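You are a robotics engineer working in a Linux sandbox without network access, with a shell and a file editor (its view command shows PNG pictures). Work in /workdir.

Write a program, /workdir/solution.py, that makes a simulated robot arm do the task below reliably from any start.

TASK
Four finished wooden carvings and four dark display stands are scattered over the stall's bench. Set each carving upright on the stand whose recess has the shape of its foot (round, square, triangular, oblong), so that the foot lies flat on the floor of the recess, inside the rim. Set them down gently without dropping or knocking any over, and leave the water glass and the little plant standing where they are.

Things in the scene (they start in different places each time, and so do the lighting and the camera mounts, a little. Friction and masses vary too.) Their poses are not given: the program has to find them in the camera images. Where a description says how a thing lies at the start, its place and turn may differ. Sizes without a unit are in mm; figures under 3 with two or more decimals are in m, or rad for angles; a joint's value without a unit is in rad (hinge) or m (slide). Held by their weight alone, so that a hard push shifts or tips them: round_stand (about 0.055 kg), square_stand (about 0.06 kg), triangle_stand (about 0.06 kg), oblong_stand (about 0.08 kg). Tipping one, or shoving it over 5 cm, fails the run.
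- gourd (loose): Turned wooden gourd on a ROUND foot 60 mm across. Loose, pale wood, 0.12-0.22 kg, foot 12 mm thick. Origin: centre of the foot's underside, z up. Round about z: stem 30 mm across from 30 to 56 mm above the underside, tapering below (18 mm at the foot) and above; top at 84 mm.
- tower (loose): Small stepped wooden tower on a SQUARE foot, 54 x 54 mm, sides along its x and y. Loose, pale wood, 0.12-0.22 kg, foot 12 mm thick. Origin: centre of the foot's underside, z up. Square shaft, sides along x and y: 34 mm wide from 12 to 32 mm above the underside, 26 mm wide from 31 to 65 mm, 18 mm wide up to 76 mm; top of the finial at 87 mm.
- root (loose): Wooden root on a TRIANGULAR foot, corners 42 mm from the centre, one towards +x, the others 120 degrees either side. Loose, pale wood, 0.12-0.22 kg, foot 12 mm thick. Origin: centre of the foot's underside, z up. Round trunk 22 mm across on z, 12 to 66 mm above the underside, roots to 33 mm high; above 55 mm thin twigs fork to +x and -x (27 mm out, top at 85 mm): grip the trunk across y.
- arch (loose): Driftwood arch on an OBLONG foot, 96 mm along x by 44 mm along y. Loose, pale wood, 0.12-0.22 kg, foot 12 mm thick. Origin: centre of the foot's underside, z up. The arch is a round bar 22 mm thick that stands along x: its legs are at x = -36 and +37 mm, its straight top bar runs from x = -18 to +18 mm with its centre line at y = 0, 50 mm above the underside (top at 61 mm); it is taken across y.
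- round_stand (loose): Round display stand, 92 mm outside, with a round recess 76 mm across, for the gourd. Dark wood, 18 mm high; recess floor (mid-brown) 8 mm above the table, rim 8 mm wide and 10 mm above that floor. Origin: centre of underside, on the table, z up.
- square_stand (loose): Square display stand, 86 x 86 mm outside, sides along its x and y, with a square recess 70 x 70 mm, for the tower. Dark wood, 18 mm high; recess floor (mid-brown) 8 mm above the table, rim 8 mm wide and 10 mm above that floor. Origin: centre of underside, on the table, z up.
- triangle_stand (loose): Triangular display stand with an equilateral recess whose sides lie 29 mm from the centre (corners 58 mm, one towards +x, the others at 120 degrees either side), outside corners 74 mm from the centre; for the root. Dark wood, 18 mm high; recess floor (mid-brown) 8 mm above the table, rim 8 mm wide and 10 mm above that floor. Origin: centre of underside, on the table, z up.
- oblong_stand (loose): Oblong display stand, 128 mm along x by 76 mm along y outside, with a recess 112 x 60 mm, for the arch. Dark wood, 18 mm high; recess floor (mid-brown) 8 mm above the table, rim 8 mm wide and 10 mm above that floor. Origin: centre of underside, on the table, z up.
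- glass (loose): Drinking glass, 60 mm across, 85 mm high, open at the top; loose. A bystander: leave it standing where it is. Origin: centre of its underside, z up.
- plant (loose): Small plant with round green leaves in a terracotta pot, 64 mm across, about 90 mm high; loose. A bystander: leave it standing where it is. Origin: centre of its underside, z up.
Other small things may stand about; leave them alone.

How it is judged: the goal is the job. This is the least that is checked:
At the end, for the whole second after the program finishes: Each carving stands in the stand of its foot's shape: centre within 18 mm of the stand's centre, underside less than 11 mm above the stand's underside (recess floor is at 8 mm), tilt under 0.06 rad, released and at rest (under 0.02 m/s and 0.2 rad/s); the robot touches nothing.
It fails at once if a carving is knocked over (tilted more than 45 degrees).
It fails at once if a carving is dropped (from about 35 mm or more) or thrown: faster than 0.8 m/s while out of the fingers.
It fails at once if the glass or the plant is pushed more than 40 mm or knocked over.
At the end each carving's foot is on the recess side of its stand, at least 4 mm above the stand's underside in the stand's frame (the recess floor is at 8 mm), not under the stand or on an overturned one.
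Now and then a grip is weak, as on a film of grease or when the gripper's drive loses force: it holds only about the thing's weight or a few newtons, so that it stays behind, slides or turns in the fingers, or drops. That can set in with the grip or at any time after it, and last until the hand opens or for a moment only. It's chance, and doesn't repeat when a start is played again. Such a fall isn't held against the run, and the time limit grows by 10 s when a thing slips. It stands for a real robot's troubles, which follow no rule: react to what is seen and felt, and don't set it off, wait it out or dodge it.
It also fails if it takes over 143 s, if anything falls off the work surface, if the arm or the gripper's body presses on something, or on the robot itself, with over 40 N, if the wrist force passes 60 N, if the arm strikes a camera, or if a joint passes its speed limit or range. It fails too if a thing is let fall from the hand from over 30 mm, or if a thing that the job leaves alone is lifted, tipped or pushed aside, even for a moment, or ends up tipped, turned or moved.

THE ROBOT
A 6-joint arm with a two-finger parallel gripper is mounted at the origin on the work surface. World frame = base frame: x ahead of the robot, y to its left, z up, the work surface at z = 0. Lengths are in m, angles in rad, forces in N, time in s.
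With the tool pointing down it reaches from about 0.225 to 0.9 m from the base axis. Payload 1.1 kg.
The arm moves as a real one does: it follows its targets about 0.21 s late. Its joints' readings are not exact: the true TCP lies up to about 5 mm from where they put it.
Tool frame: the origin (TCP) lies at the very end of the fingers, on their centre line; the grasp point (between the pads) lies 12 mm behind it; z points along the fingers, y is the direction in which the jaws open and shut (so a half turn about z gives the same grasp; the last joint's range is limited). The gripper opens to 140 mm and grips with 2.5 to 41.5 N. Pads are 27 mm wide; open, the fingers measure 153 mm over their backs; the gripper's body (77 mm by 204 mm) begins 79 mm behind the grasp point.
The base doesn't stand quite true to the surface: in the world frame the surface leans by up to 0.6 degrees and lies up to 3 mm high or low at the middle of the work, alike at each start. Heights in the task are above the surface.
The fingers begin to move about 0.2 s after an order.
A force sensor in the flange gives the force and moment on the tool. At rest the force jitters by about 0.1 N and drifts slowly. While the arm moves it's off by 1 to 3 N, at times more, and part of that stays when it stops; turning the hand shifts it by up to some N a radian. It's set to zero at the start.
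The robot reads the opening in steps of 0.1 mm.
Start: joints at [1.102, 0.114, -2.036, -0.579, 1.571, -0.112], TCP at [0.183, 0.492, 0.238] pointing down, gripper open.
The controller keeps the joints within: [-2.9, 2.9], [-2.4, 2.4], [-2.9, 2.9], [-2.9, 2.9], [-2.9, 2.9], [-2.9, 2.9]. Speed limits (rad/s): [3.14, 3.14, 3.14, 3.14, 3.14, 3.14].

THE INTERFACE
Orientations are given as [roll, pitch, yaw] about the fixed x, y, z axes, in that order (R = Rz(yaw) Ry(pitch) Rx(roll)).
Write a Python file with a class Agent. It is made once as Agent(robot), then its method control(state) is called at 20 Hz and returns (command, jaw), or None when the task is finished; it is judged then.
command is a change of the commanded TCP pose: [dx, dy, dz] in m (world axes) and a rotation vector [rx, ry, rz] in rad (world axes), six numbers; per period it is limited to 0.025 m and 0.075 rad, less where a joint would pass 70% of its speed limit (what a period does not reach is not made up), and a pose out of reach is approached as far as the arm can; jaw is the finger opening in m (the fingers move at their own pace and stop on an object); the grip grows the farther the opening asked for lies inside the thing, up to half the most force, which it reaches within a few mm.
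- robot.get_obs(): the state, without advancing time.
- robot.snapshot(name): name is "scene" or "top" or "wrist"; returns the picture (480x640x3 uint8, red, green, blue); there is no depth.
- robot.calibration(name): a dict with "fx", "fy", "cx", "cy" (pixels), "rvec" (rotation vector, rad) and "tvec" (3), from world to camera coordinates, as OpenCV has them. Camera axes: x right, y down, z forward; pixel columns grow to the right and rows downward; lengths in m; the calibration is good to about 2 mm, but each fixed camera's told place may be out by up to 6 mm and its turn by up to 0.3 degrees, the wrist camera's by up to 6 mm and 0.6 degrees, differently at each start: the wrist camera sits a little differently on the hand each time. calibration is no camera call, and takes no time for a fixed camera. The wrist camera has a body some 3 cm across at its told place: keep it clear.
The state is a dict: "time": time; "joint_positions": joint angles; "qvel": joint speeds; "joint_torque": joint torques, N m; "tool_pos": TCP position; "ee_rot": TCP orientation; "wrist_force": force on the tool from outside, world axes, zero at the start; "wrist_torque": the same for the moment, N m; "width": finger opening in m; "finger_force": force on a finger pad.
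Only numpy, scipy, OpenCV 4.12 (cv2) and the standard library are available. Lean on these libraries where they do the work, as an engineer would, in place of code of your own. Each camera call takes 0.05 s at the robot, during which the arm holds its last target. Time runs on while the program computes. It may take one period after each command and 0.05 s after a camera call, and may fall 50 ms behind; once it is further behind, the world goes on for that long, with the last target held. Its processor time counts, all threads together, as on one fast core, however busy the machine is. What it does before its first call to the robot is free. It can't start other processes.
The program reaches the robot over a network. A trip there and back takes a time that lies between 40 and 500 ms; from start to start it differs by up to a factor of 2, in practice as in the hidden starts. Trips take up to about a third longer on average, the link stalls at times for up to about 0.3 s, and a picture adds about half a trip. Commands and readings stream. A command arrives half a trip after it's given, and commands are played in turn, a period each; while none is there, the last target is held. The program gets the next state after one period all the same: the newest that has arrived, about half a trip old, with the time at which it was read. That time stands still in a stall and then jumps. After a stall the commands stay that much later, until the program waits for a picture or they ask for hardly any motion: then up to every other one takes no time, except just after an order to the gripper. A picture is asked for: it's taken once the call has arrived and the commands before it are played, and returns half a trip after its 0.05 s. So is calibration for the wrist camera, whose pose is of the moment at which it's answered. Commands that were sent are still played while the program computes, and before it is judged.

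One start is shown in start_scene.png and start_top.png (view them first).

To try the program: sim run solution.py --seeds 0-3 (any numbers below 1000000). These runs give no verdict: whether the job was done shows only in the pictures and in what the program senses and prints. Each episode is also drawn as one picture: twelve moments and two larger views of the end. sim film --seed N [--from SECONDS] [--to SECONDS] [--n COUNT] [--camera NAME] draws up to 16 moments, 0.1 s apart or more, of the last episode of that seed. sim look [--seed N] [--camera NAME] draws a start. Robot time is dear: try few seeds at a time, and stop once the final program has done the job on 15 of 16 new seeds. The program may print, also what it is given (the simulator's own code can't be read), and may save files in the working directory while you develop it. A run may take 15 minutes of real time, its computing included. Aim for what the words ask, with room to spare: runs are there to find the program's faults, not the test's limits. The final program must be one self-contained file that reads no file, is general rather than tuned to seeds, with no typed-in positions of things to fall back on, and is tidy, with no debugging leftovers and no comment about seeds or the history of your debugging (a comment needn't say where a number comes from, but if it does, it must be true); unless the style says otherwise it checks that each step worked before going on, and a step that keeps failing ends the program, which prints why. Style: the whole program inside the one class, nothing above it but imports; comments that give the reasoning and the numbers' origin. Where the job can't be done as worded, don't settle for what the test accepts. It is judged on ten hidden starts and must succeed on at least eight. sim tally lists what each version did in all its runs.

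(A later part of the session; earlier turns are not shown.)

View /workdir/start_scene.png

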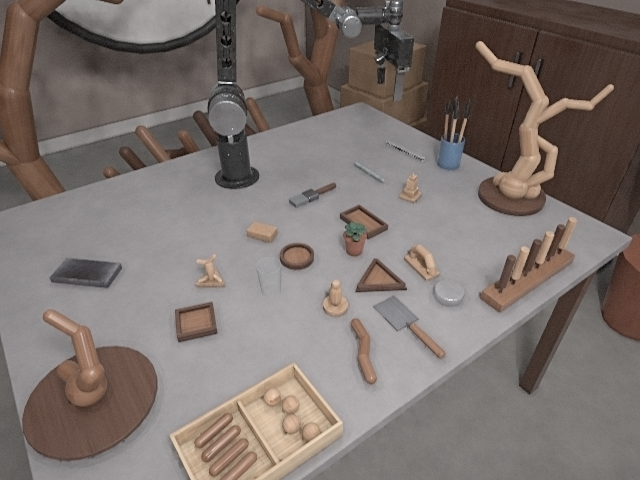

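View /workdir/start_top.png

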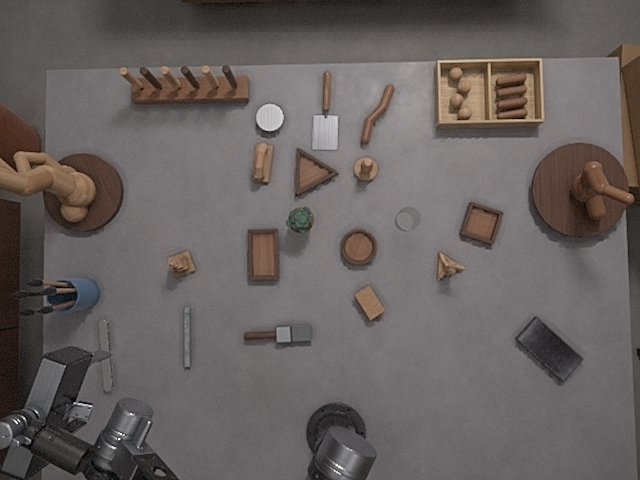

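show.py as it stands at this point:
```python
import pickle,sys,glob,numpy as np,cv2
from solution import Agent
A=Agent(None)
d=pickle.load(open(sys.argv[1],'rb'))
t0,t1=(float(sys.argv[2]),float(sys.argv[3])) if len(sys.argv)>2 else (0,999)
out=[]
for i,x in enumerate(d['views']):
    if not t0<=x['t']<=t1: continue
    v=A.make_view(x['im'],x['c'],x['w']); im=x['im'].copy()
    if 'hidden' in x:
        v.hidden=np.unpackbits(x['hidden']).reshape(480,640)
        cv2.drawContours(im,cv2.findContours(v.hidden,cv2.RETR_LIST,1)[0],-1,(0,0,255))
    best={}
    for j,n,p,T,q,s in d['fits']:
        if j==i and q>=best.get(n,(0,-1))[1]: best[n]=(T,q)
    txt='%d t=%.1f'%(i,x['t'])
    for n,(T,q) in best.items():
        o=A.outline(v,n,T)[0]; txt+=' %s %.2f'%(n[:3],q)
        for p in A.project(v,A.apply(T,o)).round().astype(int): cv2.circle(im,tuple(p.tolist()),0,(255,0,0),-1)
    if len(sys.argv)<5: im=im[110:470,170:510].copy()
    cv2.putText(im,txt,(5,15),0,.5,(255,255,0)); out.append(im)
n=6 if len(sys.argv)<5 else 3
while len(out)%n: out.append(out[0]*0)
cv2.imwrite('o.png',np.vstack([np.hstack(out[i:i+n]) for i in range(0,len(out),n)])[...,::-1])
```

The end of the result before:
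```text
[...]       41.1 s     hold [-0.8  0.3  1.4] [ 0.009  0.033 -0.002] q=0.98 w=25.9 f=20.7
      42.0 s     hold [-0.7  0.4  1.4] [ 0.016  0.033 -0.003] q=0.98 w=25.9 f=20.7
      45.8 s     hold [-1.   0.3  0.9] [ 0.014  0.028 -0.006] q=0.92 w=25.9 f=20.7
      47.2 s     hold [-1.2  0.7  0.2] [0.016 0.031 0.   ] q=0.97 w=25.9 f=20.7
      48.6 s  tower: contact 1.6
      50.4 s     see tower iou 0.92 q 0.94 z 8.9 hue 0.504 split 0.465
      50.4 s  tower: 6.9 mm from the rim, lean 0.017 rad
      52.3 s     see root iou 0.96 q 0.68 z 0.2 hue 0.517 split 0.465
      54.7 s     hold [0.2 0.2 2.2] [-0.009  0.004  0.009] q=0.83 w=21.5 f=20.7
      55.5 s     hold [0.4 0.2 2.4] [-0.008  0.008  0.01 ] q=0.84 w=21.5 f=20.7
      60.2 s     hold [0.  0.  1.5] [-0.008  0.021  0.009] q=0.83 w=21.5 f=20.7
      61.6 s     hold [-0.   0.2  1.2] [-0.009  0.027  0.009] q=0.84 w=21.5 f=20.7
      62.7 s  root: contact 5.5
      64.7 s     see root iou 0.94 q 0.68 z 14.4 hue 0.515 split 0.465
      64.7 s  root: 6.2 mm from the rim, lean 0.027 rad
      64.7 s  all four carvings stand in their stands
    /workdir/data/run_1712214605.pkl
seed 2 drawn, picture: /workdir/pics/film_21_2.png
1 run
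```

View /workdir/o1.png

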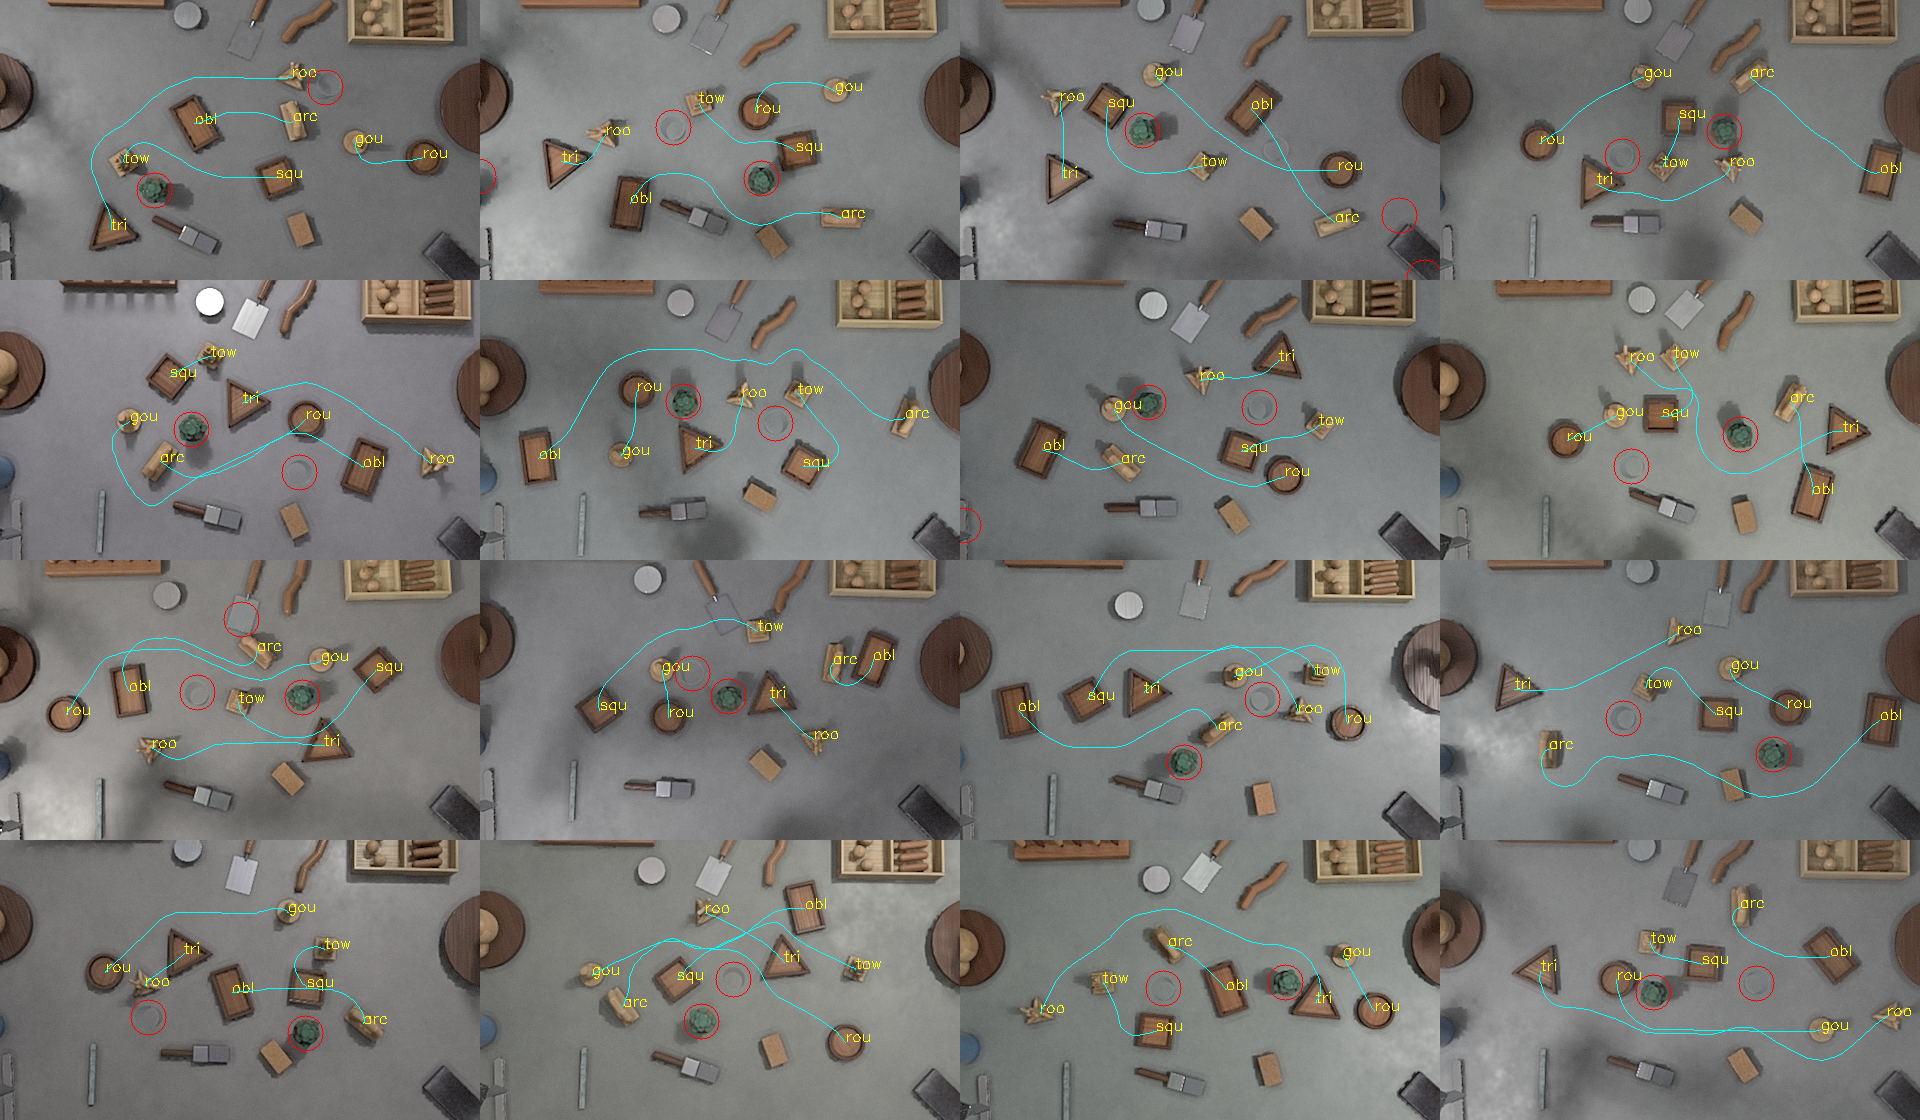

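```bash
cd /workdir; python3 show.py data/run_1712214605.pkl 12 99; cat > tr.py <<'E'
import pickle,sys,numpy as np
d=pickle.load(open(sys.argv[1],'rb'));a,b=map(float,sys.argv[2:4])
for st,tg,jaw in d['log']:
    if a<=st['time']<=b: print('%.2f z %.1f tz %.1f F %s w %.1f jaw %.0f ff %.1f xy %s'%(st['time'],st['tool_pos'][2]*1e3,tg[2]*1e3,np.round(st['wrist_force'],1),st['width']*1e3,jaw*1e3,st['finger_force'],np.round(st['tool_pos'][:2],3)))
E
python3 tr.py data/run_1712214605.pkl 20.6 22.8;python3 tr.py data/run_1712214605.pkl 34.3 35.5;python3 tr.py data/run_1712214605.pkl 14.5 17.6
```

View /workdir/o.png

View /workdir/pics/film_21_2.png

```text
20.70 z 47.1 tz 43.6 F [-2.9 -0.9 -1.2] w 29.4 jaw 18 ff 20.8 xy [ 0.468 -0.465]
20.76 z 47.0 tz 42.0 F [-3.2 -1.  -1. ] w 29.4 jaw 18 ff 20.8 xy [ 0.468 -0.464]
20.81 z 46.8 tz 41.4 F [-3.3 -1.1 -1.1] w 29.4 jaw 18 ff 20.8 xy [ 0.468 -0.464]
20.85 z 46.6 tz 39.9 F [-3.2 -1.2 -1. ] w 29.4 jaw 18 ff 20.8 xy [ 0.468 -0.464]
20.91 z 45.9 tz 38.4 F [-3.3 -1.1 -0.6] w 29.4 jaw 18 ff 20.8 xy [ 0.468 -0.465]
20.96 z 45.0 tz 36.9 F [-2.8 -1.2 -0.9] w 29.4 jaw 18 ff 20.8 xy [ 0.468 -0.464]
21.01 z 43.8 tz 35.4 F [-2.8 -0.4 -0.7] w 29.4 jaw 18 ff 20.8 xy [ 0.468 -0.464]
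21.06 z 42.6 tz 33.9 F [-3.  -0.1 -1. ] w 29.4 jaw 18 ff 20.8 xy [ 0.468 -0.464]
21.11 z 41.3 tz 32.4 F [-3.  -0.4 -0.8] w 29.4 jaw 18 ff 20.8 xy [ 0.467 -0.464]
21.16 z 39.9 tz 30.9 F [-3.4 -1.1 -1.3] w 29.4 jaw 18 ff 20.8 xy [ 0.467 -0.464]
21.21 z 38.5 tz 29.4 F [-3.6 -1.  -0.6] w 29.4 jaw 18 ff 20.7 xy [ 0.467 -0.464]
21.26 z 37.1 tz 27.9 F [-3.6 -0.5 -1. ] w 29.4 jaw 18 ff 20.8 xy [ 0.467 -0.464]
21.31 z 35.6 tz 26.4 F [-3.1 -0.3 -1.2] w 29.4 jaw 18 ff 20.8 xy [ 0.467 -0.464]
21.36 z 34.1 tz 26.0 F [-3.3 -0.9 -0.7] w 29.4 jaw 18 ff 20.8 xy [ 0.468 -0.464]
21.41 z 32.7 tz 25.6 F [-3.  -1.2 -1.4] w 29.4 jaw 18 ff 20.8 xy [ 0.468 -0.464]
21.46 z 31.2 tz 25.2 F [-3.2 -1.2 -0.8] w 29.4 jaw 18 ff 20.8 xy [ 0.468 -0.464]
21.51 z 31.1 tz 31.1 F [-4.6  0.8  8.8] w 29.4 jaw 18 ff 20.7 xy [ 0.468 -0.465]
21.56 z 31.1 tz 31.1 F [-5.1  1.1 11.2] w 29.4 jaw 18 ff 20.7 xy [ 0.469 -0.465]
21.61 z 31.1 tz 31.1 F [-5.3  1.1 11.9] w 29.4 jaw 18 ff 20.7 xy [ 0.469 -0.466]
21.66 z 31.1 tz 31.1 F [-4.7  0.7 10.5] w 29.4 jaw 18 ff 20.7 xy [ 0.469 -0.466]
21.71 z 31.1 tz 31.1 F [-2.  -2.2  4.4] w 29.4 jaw 18 ff 20.7 xy [ 0.469 -0.466]
21.76 z 31.1 tz 31.1 F [-2.4 -2.   3.1] w 29.4 jaw 52 ff 20.7 xy [ 0.469 -0.465]
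21.81 z 31.2 tz 31.1 F [-2.5 -1.9  1.9] w 29.4 jaw 52 ff 20.7 xy [ 0.469 -0.465]
21.86 z 31.1 tz 31.1 F [-2.4 -2.1  1.2] w 29.4 jaw 52 ff 20.7 xy [ 0.468 -0.465]
21.91 z 31.2 tz 31.1 F [-2.5 -2.2  1. ] w 29.4 jaw 52 ff 20.7 xy [ 0.468 -0.464]
21.96 z 31.1 tz 31.1 F [-2.5 -2.2  0.9] w 29.4 jaw 52 ff 20.7 xy [ 0.468 -0.464]
22.01 z 31.2 tz 31.1 F [-2.1 -2.2  0.6] w 29.5 jaw 52 ff 1.7 xy [ 0.468 -0.464]
22.06 z 31.0 tz 31.1 F [-2.5 -1.8 -0.4] w 35.3 jaw 52 ff 0.0 xy [ 0.467 -0.464]
22.11 z 30.9 tz 31.1 F [-2.8 -1.5 -0.2] w 44.4 jaw 52 ff 0.0 xy [ 0.467 -0.463]
22.16 z 31.0 tz 31.1 F [-3.1 -1.6 -0.1] w 49.2 jaw 52 ff 0.0 xy [ 0.467 -0.463]
22.20 z 31.1 tz 31.1 F [-3.  -1.2  0. ] w 50.8 jaw 52 ff 0.0 xy [ 0.467 -0.463]
22.26 z 31.2 tz 32.0 F [-2.8 -1.4 -0. ] w 51.7 jaw 52 ff 0.0 xy [ 0.467 -0.463]
22.30 z 31.3 tz 34.9 F [-2.6 -1.1  0.1] w 51.8 jaw 52 ff 0.0 xy [ 0.467 -0.463]
22.36 z 31.4 tz 39.6 F [-2.8 -1.3 -0.1] w 52.0 jaw 52 ff 0.0 xy [ 0.467 -0.464]
22.40 z 31.5 tz 46.2 F [-2.8 -1.5 -0.1] w 52.0 jaw 52 ff 0.0 xy [ 0.467 -0.463]
22.46 z 31.9 tz 54.7 F [-3.1 -1.8 -0.3] w 52.0 jaw 52 ff 0.0 xy [ 0.467 -0.463]
22.51 z 33.0 tz 64.2 F [-3.1 -1.4 -0.8] w 52.0 jaw 52 ff 0.0 xy [ 0.467 -0.463]
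22.55 z 34.8 tz 73.6 F [-2.6 -1.5 -1.2] w 52.0 jaw 52 ff 0.0 xy [ 0.467 -0.463]
22.61 z 38.9 tz 83.1 F [-3.1 -1.8 -1.1] w 52.0 jaw 52 ff 0.0 xy [ 0.467 -0.463]
22.66 z 44.4 tz 92.5 F [-3.3 -1.2 -1.1] w 52.0 jaw 52 ff 0.0 xy [ 0.467 -0.463]
22.71 z 51.6 tz 101.9 F [-3.3 -0.8 -0.2] w 52.0 jaw 52 ff 0.0 xy [ 0.467 -0.463]
22.76 z 59.9 tz 111.4 F [-3.9 -1.7 -0.5] w 52.0 jaw 52 ff 0.0 xy [ 0.467 -0.463]
22.80 z 67.2 tz 119.9 F [-3.6 -1.4 -0.3] w 52.0 jaw 52 ff 0.0 xy [ 0.468 -0.464]
34.31 z 38.6 tz 34.9 F [-0.5 -1.2 -1.6] w 21.0 jaw 10 ff 20.7 xy [0.55  0.125]
34.36 z 37.9 tz 34.5 F [-1.2 -1.2 -1.4] w 21.0 jaw 10 ff 20.7 xy [0.55  0.125]
34.40 z 37.5 tz 34.1 F [-0.8 -1.  -1.5] w 21.0 jaw 10 ff 20.7 xy [0.55  0.125]
34.46 z 37.0 tz 33.7 F [-0.6 -1.5 -1.5] w 21.0 jaw 10 ff 20.7 xy [0.55  0.125]
34.47 z 36.9 tz 33.3 F [-0.6 -1.3 -1.6] w 21.0 jaw 10 ff 20.7 xy [0.55  0.125]
34.47 z 36.9 tz 32.9 F [-0.6 -1.3 -1.6] w 21.0 jaw 10 ff 20.7 xy [0.55  0.125]
34.61 z 35.7 tz 32.5 F [-1.1 -1.1 -1.7] w 21.0 jaw 10 ff 20.7 xy [0.55  0.125]
34.66 z 35.6 tz 32.1 F [-1.8 -1.2  0.9] w 21.0 jaw 10 ff 20.7 xy [0.55  0.125]
34.70 z 35.6 tz 35.6 F [-2.  -1.3  1.2] w 21.0 jaw 10 ff 20.6 xy [0.55  0.125]
34.76 z 35.6 tz 35.6 F [-2.5 -1.4  3. ] w 21.0 jaw 10 ff 20.6 xy [0.551 0.125]
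34.81 z 35.6 tz 35.6 F [-2.7 -1.9  5.2] w 21.0 jaw 10 ff 20.5 xy [0.551 0.125]
34.86 z 35.5 tz 35.6 F [-3.4 -1.9  7.4] w 21.0 jaw 10 ff 20.5 xy [0.551 0.125]
34.90 z 35.5 tz 35.6 F [-4.  -2.   8.5] w 21.0 jaw 10 ff 20.4 xy [0.551 0.125]
34.96 z 35.5 tz 35.6 F [-3.6 -1.9  8.5] w 21.0 jaw 44 ff 20.4 xy [0.551 0.125]
35.01 z 35.6 tz 35.6 F [-1.3 -1.3  3.8] w 21.0 jaw 44 ff 20.5 xy [0.551 0.125]
35.06 z 35.6 tz 35.6 F [-0.3 -1.4  2.5] w 21.0 jaw 44 ff 20.6 xy [0.551 0.125]
35.11 z 35.6 tz 35.6 F [-0.1 -1.3  1.8] w 21.0 jaw 44 ff 20.6 xy [0.551 0.125]
35.16 z 35.6 tz 35.6 F [-0.6 -1.5  1. ] w 21.0 jaw 44 ff 20.6 xy [0.55  0.125]
35.21 z 35.6 tz 35.6 F [-0.5 -1.1  0.5] w 21.0 jaw 44 ff 20.6 xy [0.55  0.125]
35.25 z 35.5 tz 35.6 F [-0.8 -1.1 -0.3] w 24.6 jaw 44 ff 0.0 xy [0.55  0.125]
35.31 z 35.5 tz 35.6 F [-0.6 -1.3  0. ] w 34.6 jaw 44 ff 0.0 xy [0.55  0.125]
35.36 z 35.7 tz 35.6 F [-0.8 -1.2 -0.1] w 40.8 jaw 44 ff 0.0 xy [0.55  0.125]
35.41 z 35.8 tz 35.6 F [-0.8 -1.4 -0.1] w 42.9 jaw 44 ff 0.0 xy [0.55  0.125]
35.46 z 35.9 tz 36.6 F [-1.  -1.3 -0.2] w 43.6 jaw 44 ff 0.0 xy [0.55  0.125]
14.54 z 28.6 tz 22.5 F [-3.3 -1.5 -0.6] w 52.0 jaw 52 ff 0.0 xy [ 0.505 -0.287]
14.58 z 26.7 tz 22.5 F [-2.9 -0.4  0. ] w 52.0 jaw 52 ff 0.0 xy [ 0.505 -0.287]
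14.64 z 25.2 tz 22.5 F [-2.3 -0.7  0.2] w 52.0 jaw 52 ff 0.0 xy [ 0.505 -0.288]
14.69 z 24.7 tz 22.5 F [-2.2 -1.3  0.1] w 52.0 jaw 52 ff 0.0 xy [ 0.505 -0.288]
14.74 z 24.4 tz 22.5 F [-2.3 -1.2  0.1] w 52.0 jaw 52 ff 0.0 xy [ 0.506 -0.288]
14.78 z 24.3 tz 22.5 F [-2.6 -1.1 -0.2] w 52.0 jaw 52 ff 0.0 xy [ 0.506 -0.288]
14.83 z 24.2 tz 22.5 F [-2.7 -1.3 -0.1] w 52.0 jaw 52 ff 0.0 xy [ 0.506 -0.288]
14.89 z 24.0 tz 22.5 F [-2.6 -1.1 -0. ] w 52.0 jaw 18 ff 0.0 xy [ 0.506 -0.288]
14.94 z 23.9 tz 22.5 F [-2.5 -1.3 -0.1] w 52.0 jaw 18 ff 0.0 xy [ 0.506 -0.288]
14.99 z 23.8 tz 22.5 F [-2.7 -1.2  0.1] w 52.0 jaw 18 ff 0.0 xy [ 0.506 -0.288]
15.03 z 23.7 tz 22.5 F [-2.6 -1.2  0.1] w 52.0 jaw 18 ff 0.0 xy [ 0.506 -0.288]
15.09 z 23.6 tz 22.5 F [-3.1 -0.8  0.1] w 52.0 jaw 18 ff 0.0 xy [ 0.506 -0.288]
15.14 z 23.4 tz 22.5 F [-2.6 -1.   0.2] w 51.7 jaw 18 ff 0.0 xy [ 0.506 -0.288]
15.19 z 23.4 tz 22.5 F [-3.  -1.1  0.1] w 45.9 jaw 18 ff 0.0 xy [ 0.506 -0.288]
15.23 z 23.3 tz 22.5 F [-2.8 -1.2  0.2] w 38.6 jaw 18 ff 0.0 xy [ 0.506 -0.288]
15.29 z 23.3 tz 22.5 F [-3.4 -1.5  1.5] w 29.4 jaw 18 ff 20.8 xy [ 0.506 -0.288]
15.34 z 23.3 tz 22.5 F [-2.7 -0.6  0.5] w 29.4 jaw 18 ff 20.7 xy [ 0.506 -0.288]
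15.39 z 23.3 tz 22.5 F [-2.7 -0.6  0.6] w 29.4 jaw 18 ff 20.7 xy [ 0.506 -0.288]
15.43 z 23.3 tz 22.5 F [-2.7 -0.6  0.6] w 29.4 jaw 18 ff 20.7 xy [ 0.506 -0.288]
15.49 z 23.3 tz 22.5 F [-2.7 -0.6  0.7] w 29.4 jaw 18 ff 20.7 xy [ 0.506 -0.288]
15.54 z 23.3 tz 22.5 F [-2.8 -0.6  0.5] w 29.4 jaw 18 ff 20.7 xy [ 0.506 -0.288]
15.59 z 23.3 tz 23.4 F [-2.8 -0.6  0.6] w 29.4 jaw 18 ff 20.7 xy [ 0.506 -0.288]
15.76 z 23.3 tz 26.2 F [-3.  -0.3  1.5] w 29.4 jaw 18 ff 20.7 xy [ 0.506 -0.288]
15.81 z 23.3 tz 30.0 F [-2.9 -0.4  1.2] w 29.4 jaw 18 ff 20.7 xy [ 0.506 -0.288]
15.86 z 23.3 tz 33.7 F [-3.2 -0.4  1.5] w 29.4 jaw 18 ff 20.7 xy [ 0.506 -0.288]
15.91 z 23.3 tz 36.5 F [-2.6 -0.7 -1.1] w 29.4 jaw 18 ff 20.8 xy [ 0.505 -0.288]
15.96 z 23.7 tz 37.5 F [-2.3 -0.9 -1.1] w 29.4 jaw 18 ff 20.8 xy [ 0.505 -0.287]
16.01 z 25.3 tz 37.5 F [-2.7 -1.7 -1.2] w 29.4 jaw 18 ff 20.8 xy [ 0.505 -0.287]
16.06 z 27.9 tz 37.5 F [-2.6 -1.  -1.3] w 29.4 jaw 18 ff 20.8 xy [ 0.505 -0.287]
16.11 z 30.8 tz 37.5 F [-3.4 -1.2 -1.3] w 29.4 jaw 18 ff 20.7 xy [ 0.505 -0.287]
16.16 z 33.4 tz 37.5 F [-2.7 -1.4 -1.5] w 29.4 jaw 18 ff 20.8 xy [ 0.505 -0.287]
16.21 z 35.2 tz 37.5 F [-1.9 -1.4 -1.4] w 29.4 jaw 18 ff 20.8 xy [ 0.505 -0.287]
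16.26 z 36.4 tz 37.5 F [-2.3 -1.6 -1.8] w 29.4 jaw 18 ff 20.7 xy [ 0.505 -0.287]
16.31 z 37.0 tz 37.5 F [-2.2 -1.3 -1.3] w 29.4 jaw 18 ff 20.8 xy [ 0.505 -0.288]
16.35 z 37.3 tz 37.5 F [-2.  -1.3 -1.5] w 29.4 jaw 18 ff 20.8 xy [ 0.505 -0.288]
16.40 z 37.5 tz 37.5 F [-2.1 -1.4 -1.9] w 29.4 jaw 18 ff 20.8 xy [ 0.505 -0.288]
16.45 z 37.6 tz 38.4 F [-2.3 -1.3 -1.9] w 29.4 jaw 18 ff 20.7 xy [ 0.505 -0.288]
16.62 z 37.9 tz 41.4 F [-2.5 -1.1 -1.8] w 29.4 jaw 18 ff 20.8 xy [ 0.505 -0.288]
16.68 z 37.9 tz 46.3 F [-2.5 -1.4 -1.7] w 29.4 jaw 18 ff 20.8 xy [ 0.505 -0.288]
16.72 z 38.0 tz 53.2 F [-2.2 -1.4 -1.9] w 29.4 jaw 18 ff 20.7 xy [ 0.505 -0.288]
16.77 z 38.5 tz 62.1 F [-2.7 -1.6 -2.3] w 29.4 jaw 18 ff 20.8 xy [ 0.505 -0.288]
16.79 z 38.8 tz 71.9 F [-2.5 -1.7 -2.3] w 29.4 jaw 18 ff 20.8 xy [ 0.505 -0.288]
16.79 z 38.8 tz 81.7 F [-2.5 -1.7 -2.3] w 29.4 jaw 18 ff 20.8 xy [ 0.505 -0.288]
16.79 z 38.8 tz 91.6 F [-2.5 -1.7 -2.3] w 29.4 jaw 18 ff 20.8 xy [ 0.505 -0.288]
16.98 z 51.3 tz 101.4 F [-2.2 -1.3 -2. ] w 29.4 jaw 18 ff 20.7 xy [ 0.505 -0.288]
17.02 z 56.2 tz 110.3 F [-1.8 -1.3 -1.5] w 29.4 jaw 18 ff 20.8 xy [ 0.506 -0.288]
17.07 z 60.2 tz 117.2 F [-1.8 -1.1 -1.3] w 29.4 jaw 18 ff 20.8 xy [ 0.506 -0.288]
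17.12 z 64.5 tz 122.1 F [-3.  -0.9 -3. ] w 29.4 jaw 18 ff 20.8 xy [ 0.506 -0.288]
17.18 z 70.3 tz 125.0 F [-3.5 -2.  -2.4] w 29.4 jaw 18 ff 20.7 xy [ 0.505 -0.288]
17.23 z 77.8 tz 126.0 F [-2.6 -0.8 -2.3] w 29.4 jaw 18 ff 20.8 xy [ 0.505 -0.288]
17.27 z 86.3 tz 126.0 F [-2.  -0.8 -1.3] w 29.4 jaw 18 ff 20.8 xy [ 0.505 -0.288]
17.32 z 95.1 tz 126.0 F [-2.6 -0.5 -1. ] w 29.4 jaw 18 ff 20.8 xy [ 0.506 -0.288]
17.38 z 103.5 tz 126.0 F [-2.6 -0.2 -1.1] w 29.4 jaw 18 ff 20.8 xy [ 0.506 -0.288]
17.43 z 110.9 tz 125.9 F [-2.3 -0.9 -1.5] w 29.4 jaw 18 ff 20.8 xy [ 0.506 -0.288]
17.47 z 115.9 tz 125.9 F [-2.5 -1.6 -2.1] w 29.4 jaw 18 ff 20.8 xy [ 0.506 -0.288]
17.52 z 120.3 tz 125.8 F [-2.3 -1.3 -0.8] w 29.4 jaw 18 ff 20.8 xy [ 0.506 -0.288]
17.57 z 123.2 tz 125.7 F [-2.  -1.3 -1.1] w 29.4 jaw 18 ff 20.8 xy [ 0.506 -0.288]
```

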